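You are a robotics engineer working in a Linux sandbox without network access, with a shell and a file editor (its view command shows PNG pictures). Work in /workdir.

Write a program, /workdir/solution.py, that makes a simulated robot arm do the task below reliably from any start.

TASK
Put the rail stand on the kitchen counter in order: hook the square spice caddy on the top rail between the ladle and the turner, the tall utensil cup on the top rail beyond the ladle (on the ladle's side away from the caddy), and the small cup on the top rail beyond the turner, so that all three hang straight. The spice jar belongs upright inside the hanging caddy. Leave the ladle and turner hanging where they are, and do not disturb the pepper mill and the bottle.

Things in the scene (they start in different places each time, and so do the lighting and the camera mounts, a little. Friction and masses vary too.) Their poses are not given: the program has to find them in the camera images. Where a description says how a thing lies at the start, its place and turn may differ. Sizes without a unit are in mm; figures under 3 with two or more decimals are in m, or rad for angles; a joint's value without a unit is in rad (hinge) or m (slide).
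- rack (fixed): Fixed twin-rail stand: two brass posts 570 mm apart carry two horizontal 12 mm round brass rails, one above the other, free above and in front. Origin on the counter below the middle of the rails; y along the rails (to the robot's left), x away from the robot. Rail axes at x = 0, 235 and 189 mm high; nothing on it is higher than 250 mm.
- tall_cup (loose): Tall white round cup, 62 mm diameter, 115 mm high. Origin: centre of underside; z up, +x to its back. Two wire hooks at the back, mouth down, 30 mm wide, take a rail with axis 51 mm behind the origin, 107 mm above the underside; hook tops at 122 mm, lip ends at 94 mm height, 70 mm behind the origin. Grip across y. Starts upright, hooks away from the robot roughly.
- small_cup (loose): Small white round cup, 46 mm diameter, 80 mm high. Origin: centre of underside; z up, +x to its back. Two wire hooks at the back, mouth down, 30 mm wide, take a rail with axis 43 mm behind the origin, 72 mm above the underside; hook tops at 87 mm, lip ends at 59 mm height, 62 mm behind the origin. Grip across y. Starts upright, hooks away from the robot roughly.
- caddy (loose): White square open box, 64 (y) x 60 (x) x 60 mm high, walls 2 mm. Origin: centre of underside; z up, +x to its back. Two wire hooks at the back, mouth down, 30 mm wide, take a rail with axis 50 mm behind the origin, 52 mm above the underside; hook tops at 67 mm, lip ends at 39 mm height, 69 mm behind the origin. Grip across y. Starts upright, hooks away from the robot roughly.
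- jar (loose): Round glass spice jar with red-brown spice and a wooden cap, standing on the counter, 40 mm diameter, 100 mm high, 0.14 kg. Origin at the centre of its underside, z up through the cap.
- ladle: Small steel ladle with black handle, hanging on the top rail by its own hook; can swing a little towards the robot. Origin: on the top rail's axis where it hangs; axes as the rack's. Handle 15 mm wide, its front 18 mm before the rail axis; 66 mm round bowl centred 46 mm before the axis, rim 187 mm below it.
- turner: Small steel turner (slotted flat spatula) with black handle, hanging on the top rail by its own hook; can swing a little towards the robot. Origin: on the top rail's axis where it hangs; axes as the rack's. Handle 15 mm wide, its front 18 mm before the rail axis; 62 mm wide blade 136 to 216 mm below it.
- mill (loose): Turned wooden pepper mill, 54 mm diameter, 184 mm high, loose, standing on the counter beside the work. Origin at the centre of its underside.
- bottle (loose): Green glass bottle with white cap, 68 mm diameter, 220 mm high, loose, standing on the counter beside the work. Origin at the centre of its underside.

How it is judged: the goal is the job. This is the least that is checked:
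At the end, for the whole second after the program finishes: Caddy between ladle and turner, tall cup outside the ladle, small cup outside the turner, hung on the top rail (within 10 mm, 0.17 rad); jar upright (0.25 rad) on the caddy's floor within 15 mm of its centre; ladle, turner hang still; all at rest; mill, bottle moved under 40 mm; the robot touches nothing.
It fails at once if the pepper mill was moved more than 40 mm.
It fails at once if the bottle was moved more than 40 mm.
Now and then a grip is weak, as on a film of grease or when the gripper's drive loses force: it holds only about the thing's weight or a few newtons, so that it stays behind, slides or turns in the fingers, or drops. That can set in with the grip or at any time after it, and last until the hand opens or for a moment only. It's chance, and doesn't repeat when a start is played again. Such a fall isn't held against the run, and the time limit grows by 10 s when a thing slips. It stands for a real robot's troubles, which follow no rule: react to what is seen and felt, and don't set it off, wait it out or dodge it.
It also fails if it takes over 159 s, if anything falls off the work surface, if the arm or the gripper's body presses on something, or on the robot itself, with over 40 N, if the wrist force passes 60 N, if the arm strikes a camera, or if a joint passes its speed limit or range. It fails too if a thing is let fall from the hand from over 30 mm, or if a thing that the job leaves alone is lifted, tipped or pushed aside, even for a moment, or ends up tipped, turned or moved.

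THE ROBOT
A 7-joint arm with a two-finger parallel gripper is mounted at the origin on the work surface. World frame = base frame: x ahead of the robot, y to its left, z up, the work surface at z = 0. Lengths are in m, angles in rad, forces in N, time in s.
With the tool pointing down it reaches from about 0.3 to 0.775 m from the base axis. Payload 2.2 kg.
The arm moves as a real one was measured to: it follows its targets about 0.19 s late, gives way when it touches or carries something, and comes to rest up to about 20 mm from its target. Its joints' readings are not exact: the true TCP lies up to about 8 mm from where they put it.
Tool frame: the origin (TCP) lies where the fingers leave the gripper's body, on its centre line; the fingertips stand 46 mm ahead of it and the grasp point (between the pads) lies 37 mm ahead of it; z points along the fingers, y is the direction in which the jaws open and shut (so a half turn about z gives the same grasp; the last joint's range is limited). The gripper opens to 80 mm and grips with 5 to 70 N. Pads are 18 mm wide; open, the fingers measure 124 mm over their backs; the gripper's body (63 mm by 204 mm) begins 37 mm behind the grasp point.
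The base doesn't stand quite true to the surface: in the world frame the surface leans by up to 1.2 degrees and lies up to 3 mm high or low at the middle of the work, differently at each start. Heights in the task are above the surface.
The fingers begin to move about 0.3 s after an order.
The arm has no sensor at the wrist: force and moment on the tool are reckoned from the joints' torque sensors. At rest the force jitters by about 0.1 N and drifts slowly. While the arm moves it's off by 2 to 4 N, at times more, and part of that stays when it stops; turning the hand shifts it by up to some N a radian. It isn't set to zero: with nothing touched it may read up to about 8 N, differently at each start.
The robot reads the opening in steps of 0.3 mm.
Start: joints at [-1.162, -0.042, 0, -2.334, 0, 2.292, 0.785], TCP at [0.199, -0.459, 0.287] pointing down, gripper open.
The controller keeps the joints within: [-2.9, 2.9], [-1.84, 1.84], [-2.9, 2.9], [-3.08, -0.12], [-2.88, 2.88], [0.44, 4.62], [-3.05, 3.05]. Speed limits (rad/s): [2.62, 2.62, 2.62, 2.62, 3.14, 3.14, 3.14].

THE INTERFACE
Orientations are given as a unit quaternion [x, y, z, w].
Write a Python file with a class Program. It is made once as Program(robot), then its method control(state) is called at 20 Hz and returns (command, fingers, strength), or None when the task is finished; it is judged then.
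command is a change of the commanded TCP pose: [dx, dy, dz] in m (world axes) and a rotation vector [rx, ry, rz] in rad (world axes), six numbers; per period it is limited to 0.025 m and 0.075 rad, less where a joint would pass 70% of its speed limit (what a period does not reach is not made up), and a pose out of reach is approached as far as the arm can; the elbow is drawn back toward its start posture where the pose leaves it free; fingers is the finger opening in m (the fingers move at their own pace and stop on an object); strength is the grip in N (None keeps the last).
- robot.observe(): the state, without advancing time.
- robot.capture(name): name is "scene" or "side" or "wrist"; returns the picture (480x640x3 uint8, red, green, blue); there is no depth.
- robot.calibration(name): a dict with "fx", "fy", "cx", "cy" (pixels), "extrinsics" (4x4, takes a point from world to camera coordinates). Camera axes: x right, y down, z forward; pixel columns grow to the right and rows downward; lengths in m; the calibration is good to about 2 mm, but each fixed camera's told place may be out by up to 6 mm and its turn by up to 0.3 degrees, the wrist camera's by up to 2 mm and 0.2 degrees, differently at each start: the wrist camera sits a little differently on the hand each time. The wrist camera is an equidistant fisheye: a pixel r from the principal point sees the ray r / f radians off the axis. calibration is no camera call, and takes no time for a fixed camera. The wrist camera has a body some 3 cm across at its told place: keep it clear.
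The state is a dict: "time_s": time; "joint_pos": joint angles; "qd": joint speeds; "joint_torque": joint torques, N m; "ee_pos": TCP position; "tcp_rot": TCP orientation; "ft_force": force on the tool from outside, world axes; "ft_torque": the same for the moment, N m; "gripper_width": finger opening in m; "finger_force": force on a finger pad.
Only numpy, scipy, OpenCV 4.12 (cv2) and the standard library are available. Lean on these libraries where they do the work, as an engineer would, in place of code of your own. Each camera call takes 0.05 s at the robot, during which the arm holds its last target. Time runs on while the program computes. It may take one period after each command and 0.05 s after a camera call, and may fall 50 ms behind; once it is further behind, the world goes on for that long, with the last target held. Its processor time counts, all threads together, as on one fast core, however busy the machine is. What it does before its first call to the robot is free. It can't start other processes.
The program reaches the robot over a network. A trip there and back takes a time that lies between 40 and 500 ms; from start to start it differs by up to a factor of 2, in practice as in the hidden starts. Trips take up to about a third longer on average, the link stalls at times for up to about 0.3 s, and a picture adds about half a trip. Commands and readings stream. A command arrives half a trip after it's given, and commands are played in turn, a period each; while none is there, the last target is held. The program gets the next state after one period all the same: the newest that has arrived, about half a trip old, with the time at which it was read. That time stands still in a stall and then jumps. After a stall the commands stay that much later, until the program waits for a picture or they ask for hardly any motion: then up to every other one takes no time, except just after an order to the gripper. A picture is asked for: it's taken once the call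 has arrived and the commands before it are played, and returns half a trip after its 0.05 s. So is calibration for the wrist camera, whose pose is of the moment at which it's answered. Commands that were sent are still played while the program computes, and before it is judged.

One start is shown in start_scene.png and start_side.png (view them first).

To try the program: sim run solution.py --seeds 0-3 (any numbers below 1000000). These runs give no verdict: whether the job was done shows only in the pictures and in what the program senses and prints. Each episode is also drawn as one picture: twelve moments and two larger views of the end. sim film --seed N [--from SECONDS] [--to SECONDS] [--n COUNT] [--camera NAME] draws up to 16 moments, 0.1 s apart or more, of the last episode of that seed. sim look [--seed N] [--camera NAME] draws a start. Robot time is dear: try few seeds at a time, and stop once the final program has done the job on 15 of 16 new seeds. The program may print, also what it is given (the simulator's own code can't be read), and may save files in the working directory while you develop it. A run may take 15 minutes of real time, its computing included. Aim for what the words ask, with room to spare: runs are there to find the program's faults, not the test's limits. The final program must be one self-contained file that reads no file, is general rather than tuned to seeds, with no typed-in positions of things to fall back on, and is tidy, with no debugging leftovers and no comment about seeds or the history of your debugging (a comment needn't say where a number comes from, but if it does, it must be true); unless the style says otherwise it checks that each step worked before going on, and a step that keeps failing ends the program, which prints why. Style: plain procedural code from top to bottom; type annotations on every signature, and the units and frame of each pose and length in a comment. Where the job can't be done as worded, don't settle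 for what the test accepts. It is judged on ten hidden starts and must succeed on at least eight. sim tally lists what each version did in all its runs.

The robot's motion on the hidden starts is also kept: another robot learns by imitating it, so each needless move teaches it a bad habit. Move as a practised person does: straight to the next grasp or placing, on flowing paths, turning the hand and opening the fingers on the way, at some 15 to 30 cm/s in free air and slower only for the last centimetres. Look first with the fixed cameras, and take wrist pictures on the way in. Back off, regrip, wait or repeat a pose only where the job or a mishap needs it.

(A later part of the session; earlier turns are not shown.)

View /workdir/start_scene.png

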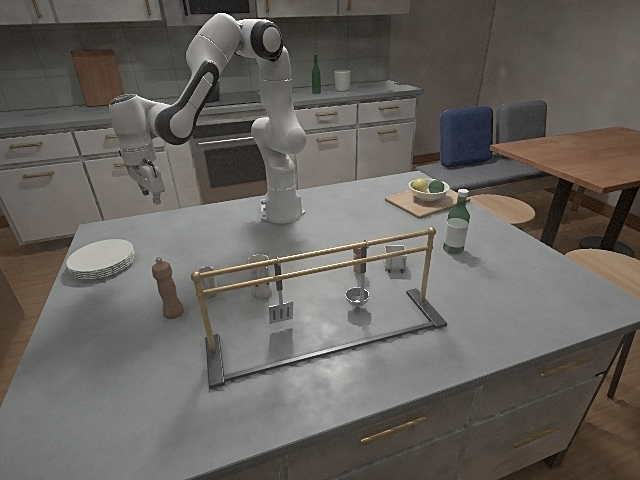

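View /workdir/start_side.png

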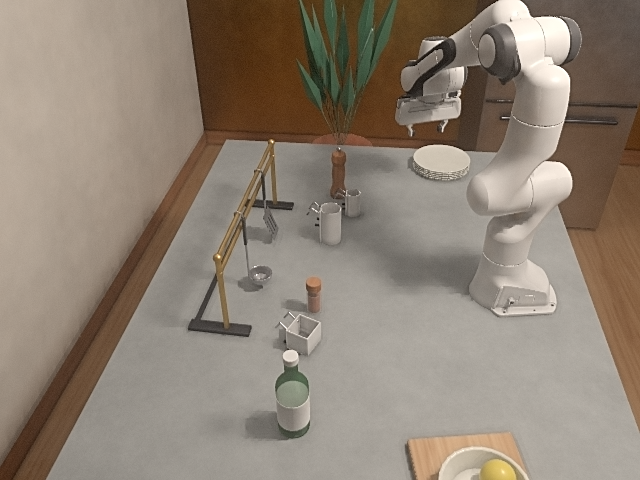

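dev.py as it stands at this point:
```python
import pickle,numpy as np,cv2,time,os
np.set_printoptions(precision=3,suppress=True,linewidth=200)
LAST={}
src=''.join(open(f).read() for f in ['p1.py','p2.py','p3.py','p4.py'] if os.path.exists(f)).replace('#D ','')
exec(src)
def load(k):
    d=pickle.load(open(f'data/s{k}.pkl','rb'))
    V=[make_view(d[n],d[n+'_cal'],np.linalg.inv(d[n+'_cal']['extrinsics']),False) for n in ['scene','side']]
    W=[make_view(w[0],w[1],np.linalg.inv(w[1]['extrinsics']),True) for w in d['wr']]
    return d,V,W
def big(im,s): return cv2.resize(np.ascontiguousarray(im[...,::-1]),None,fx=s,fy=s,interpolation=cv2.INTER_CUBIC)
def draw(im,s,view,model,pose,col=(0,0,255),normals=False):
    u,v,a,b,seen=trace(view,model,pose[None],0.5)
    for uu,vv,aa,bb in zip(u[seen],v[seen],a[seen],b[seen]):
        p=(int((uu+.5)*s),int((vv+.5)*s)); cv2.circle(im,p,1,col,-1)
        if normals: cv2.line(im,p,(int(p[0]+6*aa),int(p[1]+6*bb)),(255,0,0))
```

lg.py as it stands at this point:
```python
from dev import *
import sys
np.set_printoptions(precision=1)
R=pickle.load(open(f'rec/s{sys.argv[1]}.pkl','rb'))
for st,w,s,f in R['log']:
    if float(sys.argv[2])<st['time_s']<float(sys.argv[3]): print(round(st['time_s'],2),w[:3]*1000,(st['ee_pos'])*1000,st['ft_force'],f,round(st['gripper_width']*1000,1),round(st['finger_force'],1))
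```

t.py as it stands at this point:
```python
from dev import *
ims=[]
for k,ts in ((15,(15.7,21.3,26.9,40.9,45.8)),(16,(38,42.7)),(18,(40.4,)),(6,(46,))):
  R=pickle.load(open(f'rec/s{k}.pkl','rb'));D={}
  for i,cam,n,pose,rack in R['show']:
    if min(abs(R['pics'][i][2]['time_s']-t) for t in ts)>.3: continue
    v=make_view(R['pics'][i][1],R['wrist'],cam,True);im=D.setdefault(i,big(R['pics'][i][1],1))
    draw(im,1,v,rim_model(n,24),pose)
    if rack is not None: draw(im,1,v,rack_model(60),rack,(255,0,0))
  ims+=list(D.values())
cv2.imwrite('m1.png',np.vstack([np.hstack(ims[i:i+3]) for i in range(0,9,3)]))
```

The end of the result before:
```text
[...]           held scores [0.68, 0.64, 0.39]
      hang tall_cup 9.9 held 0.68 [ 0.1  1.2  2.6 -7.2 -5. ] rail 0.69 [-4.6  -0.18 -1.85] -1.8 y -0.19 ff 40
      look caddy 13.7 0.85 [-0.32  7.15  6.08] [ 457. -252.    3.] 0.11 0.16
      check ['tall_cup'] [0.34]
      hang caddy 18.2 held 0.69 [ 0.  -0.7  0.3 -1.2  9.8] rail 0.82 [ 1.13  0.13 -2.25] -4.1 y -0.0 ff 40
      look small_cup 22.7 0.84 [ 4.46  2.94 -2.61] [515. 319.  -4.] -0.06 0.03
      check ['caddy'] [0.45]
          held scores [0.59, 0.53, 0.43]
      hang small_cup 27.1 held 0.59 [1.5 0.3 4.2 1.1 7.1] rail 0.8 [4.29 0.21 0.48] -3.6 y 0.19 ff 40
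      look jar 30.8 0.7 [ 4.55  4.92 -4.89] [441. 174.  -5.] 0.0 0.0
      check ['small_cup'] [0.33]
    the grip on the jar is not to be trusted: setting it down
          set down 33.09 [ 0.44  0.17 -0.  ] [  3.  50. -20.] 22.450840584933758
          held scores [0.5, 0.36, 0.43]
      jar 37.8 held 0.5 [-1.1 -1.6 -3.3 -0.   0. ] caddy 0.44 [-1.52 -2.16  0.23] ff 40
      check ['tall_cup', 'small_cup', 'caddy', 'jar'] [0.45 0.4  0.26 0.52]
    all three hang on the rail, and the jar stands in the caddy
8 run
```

```bash
cd /workdir; cat > sh2.py <<'E'
from dev import *
import sys
ims=[]
for a in sys.argv[1:]:
  k,ts=a.split(':');ts=[float(t) for t in ts.split(',')]
  R=pickle.load(open(f'rec/s{k}.pkl','rb'));D={}
  for t in ts:
    i=min((i for i,p in enumerate(R['pics']) if p[0]=='wrist'),key=lambda i:abs(R['pics'][i][2]['time_s']-t))
    im=big(R['pics'][i][1],1);cv2.putText(im,'%s t%.1f'%(k,t),(5,470),0,.7,(0,255,255))
    for j,cam,n,pose,rack in R['show']:
      if j!=i: continue
      v=make_view(R['pics'][i][1],R['wrist'],cam,True)
      draw(im,1,v,held_model(n) if rack is not None or (n=='jar' and pose[2,3]>.1) else np.vstack([rim_model(n,24)]+([hook_model(n)] if n in HOOKED else [])),pose)
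      if rack is not None: draw(im,1,v,rack_model(60),rack,(255,0,0))
    ims.append(im)
while len(ims)%3: ims.append(ims[0]*0)
cv2.imwrite('m1.png',np.vstack([np.hstack(ims[i:i+3]) for i in range(0,len(ims),3)]))
E
python3 sh2.py 106:5.6,10.1,17,22.7 103:5.4,19.8,34.9 102:28.7 101:18.3,32.6,42.1,46.6; python3 lg.py 106 10.3 13; grep "   in " rec/s101.txt rec/s102.txt
cat > t.py <<'E'
from dev import *
np.set_printoptions(precision=2)
for k in (101,102,103,106):
    R=pickle.load(open(f'rec/s{k}.pkl','rb')); L=R['log']
    q=np.array([l[0]['qd'] for l in L])/[2.62,2.62,2.62,2.62,3.14,3.14,3.14]; i=np.abs(q).max(1).argmax()
    Q=np.array([l[0]['joint_pos'] for l in L])
    print(k,L[i][0]['time_s'],q[i],L[i][0]['joint_pos'],L[i][1],'\n  ',Q.min(0),Q.max(0))
E
python3 t.py
```

View /workdir/m1.png

```text
10.48 [ 572.2 -243.1  316.6] [ 582.  -198.9  278.2] [-1.4 -4.8 -2.3] 0.0 44.5 40.0
10.53 [ 574.1 -242.9  315.1] [ 582.  -198.9  278.3] [-1.3 -5.2 -2.6] 0.0 44.5 40.0
10.58 [ 576.7 -242.5  312.9] [ 582.  -198.9  278.3] [-1.5 -5.1 -2.6] 0.0 44.5 40.0
10.63 [ 579.6 -242.1  310.1] [ 582.1 -199.   278.4] [-1.5 -3.8 -3. ] 0.0 44.5 40.0
10.68 [ 582.5 -241.7  307.1] [ 582.3 -199.7  278.9] [-1.7 -3.7 -2.9] 0.0 44.5 40.0
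10.73 [ 585.1 -241.4  303.9] [ 582.9 -202.1  280.4] [-2.1 -2.9 -3.6] 0.0 44.5 40.0
10.77 [ 587.5 -241.1  300.4] [ 583.2 -204.4  281.6] [-1.1 -1.8 -3.4] 0.0 44.5 40.0
10.83 [ 589.6 -240.8  296.7] [ 584.2 -210.3  283.9] [-1.9 -3.3 -1.8] 0.0 44.5 40.0
10.88 [ 591.5 -240.5  292.7] [ 585.1 -214.2  284.5] [-2.9 -6.  -2.8] 0.0 44.5 40.0
10.93 [ 593.  -240.3  288.6] [ 587.  -218.4  283.8] [-4.1 -6.1 -2.8] 0.0 44.5 40.0
10.97 [ 594.2 -240.2  284.3] [ 588.5 -220.1  282.3] [-4.6 -4.7 -1.6] 0.0 44.5 40.0
11.03 [ 595.  -240.1  279.9] [ 590.7 -220.7  279. ] [-4.8 -6.5 -0.4] 0.0 44.5 40.0
11.07 [ 595.6 -240.   275.7] [ 592.3 -220.2  276.2] [-3.3 -5.9 -1.1] 0.0 44.5 40.0
11.12 [ 596.  -240.   271.9] [ 593.9 -218.9  272.4] [-2.4 -3.  -0.9] 0.0 44.5 40.0
11.18 [ 595.3 -218.3  270.4] [ 595.3 -218.3  270.4] [-18.9  -1.5  15.9] 0.072 44.5 40.0
11.23 [ 595.3 -218.3  270.4] [ 595.9 -217.9  270.8] [-17.7  -2.8  14.9] 0.072 44.5 40.0
11.28 [ 595.3 -218.3  270.4] [ 596.1 -217.5  270.8] [-18.3  -1.9  18.1] 0.072 44.5 40.0
11.33 [ 595.3 -218.3  270.4] [ 596.2 -217.2  270.8] [-20.1  -2.1  19.8] 0.072 44.5 40.0
11.38 [ 595.3 -218.3  270.4] [ 596.4 -216.7  270.9] [-20.4  -3.6  19.2] 0.072 44.5 40.0
11.43 [ 595.3 -218.3  270.4] [ 597.  -215.7  271.4] [-18.   -8.4  14.3] 0.072 44.5 40.0
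11.48 [ 595.3 -218.3  270.4] [ 596.9 -215.   271.5] [-16.6  -9.4  13.3] 0.072 44.5 40.0
11.53 [ 595.3 -218.3  270.4] [ 596.8 -214.5  271.5] [-16.1  -9.3  12.7] 0.072 44.5 40.0
11.59 [ 595.3 -218.3  270.4] [ 596.7 -213.9  271.6] [-8.9 -7.9  6.5] 0.072 45.0 5.2
11.63 [ 595.3 -218.3  270.4] [ 597.3 -211.9  270.3] [-3.6 -6.4 -0.7] 0.072 47.3 0.0
11.68 [ 595.1 -218.4  270.9] [ 598.4 -207.5  267.2] [-1.8 -6.6 -0. ] 0.072 51.6 0.6
11.73 [ 594.5 -218.6  272.1] [ 599.6 -203.4  264.2] [-4.9 -5.2  0.3] 0.072 56.2 1.0
11.78 [ 593.3 -219.   274.5] [ 600.6 -200.6  261.9] [-1.5 -4.8 -0.2] 0.072 61.2 0.9
11.83 [ 591.4 -219.7  278.1] [ 601.1 -198.8  260.2] [-1.8 -4.2  0.2] 0.072 66.0 0.2
11.88 [ 588.5 -220.6  283. ] [ 601.4 -197.4  258.9] [-2.3 -4.2 -0.2] 0.072 69.8 0.4
11.93 [ 584.5 -221.7  288.9] [ 601.7 -196.8  258.1] [-1.3 -4.5 -0.7] 0.072 71.3 0.5
11.97 [ 579.1 -223.   295.3] [ 601.8 -196.7  257.6] [-1.7 -4.5 -0.8] 0.072 71.6 0.5
12.03 [ 572.4 -224.5  301.3] [ 601.7 -196.9  257.6] [-3.3 -3.8 -0.7] 0.072 71.9 0.3
12.08 [ 564.9 -226.   306.1] [ 601.7 -197.3  258.4] [-2.2 -4.1 -1.9] 0.08 71.9 0.1
12.14 [ 556.8 -227.4  309.2] [ 601.6 -198.3  260.9] [-1.7 -4.5 -0.2] 0.08 72.1 0.0
12.16 [ 548.  -228.8  310.7] [ 601.5 -198.7  262. ] [-1.9 -3.5 -0.8] 0.08 72.1 0.0
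12.16 [ 538.5 -230.4  310.5] [ 601.5 -198.7  262. ] [-1.9 -3.5 -0.8] 0.08 72.1 0.0
12.28 [ 528.1 -232.3  308.5] [ 595.4 -203.4  275.2] [-0.7 -3.2 -3. ] 0.08 72.1 0.0
12.33 [ 517.2 -234.6  304.9] [ 590.1 -206.   281.8] [-1.6 -4.  -1. ] 0.08 72.1 0.0
12.38 [ 506.3 -237.5  300.1] [ 585.3 -208.3  286.9] [-2.8 -3.5 -0.1] 0.08 72.1 0.0
12.43 [ 496.  -241.2  294.8] [ 579.1 -210.7  292.7] [-1.5 -3.8 -0.3] 0.08 72.1 0.0
12.48 [ 486.5 -245.8  289.2] [ 573.5 -211.4  295.6] [-1.1 -4.8 -0.3] 0.08 72.1 0.0
12.53 [ 478.  -251.2  283.3] [ 566.9 -211.6  296.7] [-0.5 -4.8  1.4] 0.08 74.1 0.0
12.57 [ 470.6 -257.6  277.2] [ 560.5 -211.6  296.2] [-1.3 -2.4 -1.3] 0.08 77.2 0.0
12.63 [ 464.7 -264.8  271.1] [ 550.  -211.9  293.6] [-1.6 -5.4  0.7] 0.08 79.2 0.0
12.68 [ 460.4 -272.8  265.1] [ 539.6 -213.1  289.5] [ 0.2 -3.4 -0.4] 0.08 79.7 0.0
12.72 [ 457.7 -281.5  259.4] [ 530.3 -214.8  285.2] [-2.  -1.4  0.1] 0.08 79.9 0.0
12.79 [ 456.6 -290.4  254. ] [ 514.9 -219.   277.3] [-3.8 -3.9 -0.7] 0.08 79.9 0.0
12.83 [ 456.6 -298.9  248.8] [ 505.2 -223.   272.2] [-4.8 -4.3 -0.1] 0.08 79.9 0.0
12.88 [ 457.2 -306.4  243.9] [ 494.3 -229.   266. ] [-4.  -2.5  1.2] 0.08 79.9 0.0
12.93 [ 458.1 -312.5  239.2] [ 485.9 -234.7  261. ] [-3.7 -3.3 -0.5] 0.08 79.9 0.0
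12.97 [ 459.  -317.3  234.7] [ 476.9 -242.4  255.3] [-3.  -2.2 -0.2] 0.08 79.9 0.0
rec/s101.txt:          in 5.83 miss [-1.18  1.4   5.76] dF [-2.25  0.32  0.7 ]
rec/s101.txt:          in 10.21 miss [-0.87  0.31  9.02] dF [-6.72  1.2  12.2 ]
rec/s101.txt:          in 14.92 miss [-4.58  1.17  2.34] dF [ 3.34 -2.34  0.29]
rec/s101.txt:          in 19.46 miss [-3.56 -3.18 10.38] dF [-7.27 -7.58  8.73]
rec/s101.txt:          in 24.0 miss [-2.44 -3.74  1.83] dF [ 1.18  0.84 -1.24]
rec/s101.txt:          in 27.75 miss [-3.86 -0.29 12.53] dF [-16.4   -4.45  18.21]
rec/s101.txt:          in 36.17 miss [-0.63 -3.4   8.83] dF [ 1.31 -3.37  3.43]
rec/s101.txt:          in 37.92 miss [-1.26  0.84  4.15] dF [ 1.75  1.94 -4.26]
rec/s101.txt:          in 43.58 miss [-4.84 -1.04 -0.36] dF [ 0.24  0.42 -4.32]
rec/s101.txt:          in 48.76 miss [ 1.76 -0.07  7.37] dF [-3.19 -0.67  7.08]
rec/s102.txt:          in 5.92 miss [-3.65  1.79  5.79] dF [-1.21 -1.15 -0.91]
rec/s102.txt:          in 11.37 miss [-3.64 -2.26  4.14] dF [ 0.65 -1.52  0.7 ]
rec/s102.txt:          in 15.74 miss [-4.27 -0.63  3.94] dF [0.97 0.4  0.54]
rec/s102.txt:          in 19.77 miss [-2.02  0.49  4.06] dF [ 0.96  0.51 -0.76]
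rec/s102.txt:          in 25.91 miss [ 0.22 -0.1   7.47] dF [-0.75 -0.31  0.07]
rec/s102.txt:          in 29.92 miss [ 3.34 -1.22  3.09] dF [ 1.96  1.78 -2.24]
rec/s102.txt:          in 34.71 miss [-1.62 -3.05  3.7 ] dF [0.52 0.99 0.57]
rec/s102.txt:          in 40.38 miss [-2.81  3.17  3.74] dF [0.29 0.25 0.79]
101 31.9917 [ 0.38  0.06 -0.25  0.    0.67  0.09 -0.72] [ 0.37 -0.07 -0.28 -2.7   0.03  3.07 -2.38] [ 0.48  0.05  0.2   3.53  0.5  -0.  ] 
   [-1.16 -0.15 -0.5  -2.7  -1.59  2.02 -3.  ] [ 0.66  0.52  0.35 -1.85  0.74  3.12  1.57]
102 21.9167 [ 0.08  0.03 -0.   -0.03  0.69  0.15 -0.62] [-0.08  0.02 -0.05 -2.6   0.61  3.01  0.1 ] [ 0.48 -0.11  0.19 -0.   -0.5  -0.  ] 
   [-1.16 -0.14 -0.28 -2.6  -0.12  1.99 -1.18] [ 0.52  0.52  0.35 -1.54  1.03  3.08  1.04]
103 31.2333 [-0.07  0.03  0.2   0.    0.69  0.14 -0.6 ] [-0.34  0.08  0.09 -2.56  0.84  3.01 -0.24] [ 0.46 -0.16  0.18 -0.02 -0.5  -0.  ] 
   [-1.16 -0.27 -0.24 -2.77 -0.12  1.92 -0.92] [ 0.34  0.62  0.48 -1.37  1.52  3.15  2.21]
106 8.6083 [-0.7  -0.12  0.52 -0.1  -0.24 -0.1   0.06] [-0.72  0.27  0.61 -2.6  -0.03  3.34  0.55] [ 0.48 -0.1   0.23  0.21 -0.5   0.  ] 
   [-1.7  -0.32 -0.16 -2.82 -0.28  2.08 -2.33] [ 0.33  0.51  1.35 -1.73  0.75  3.44  0.97]
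```

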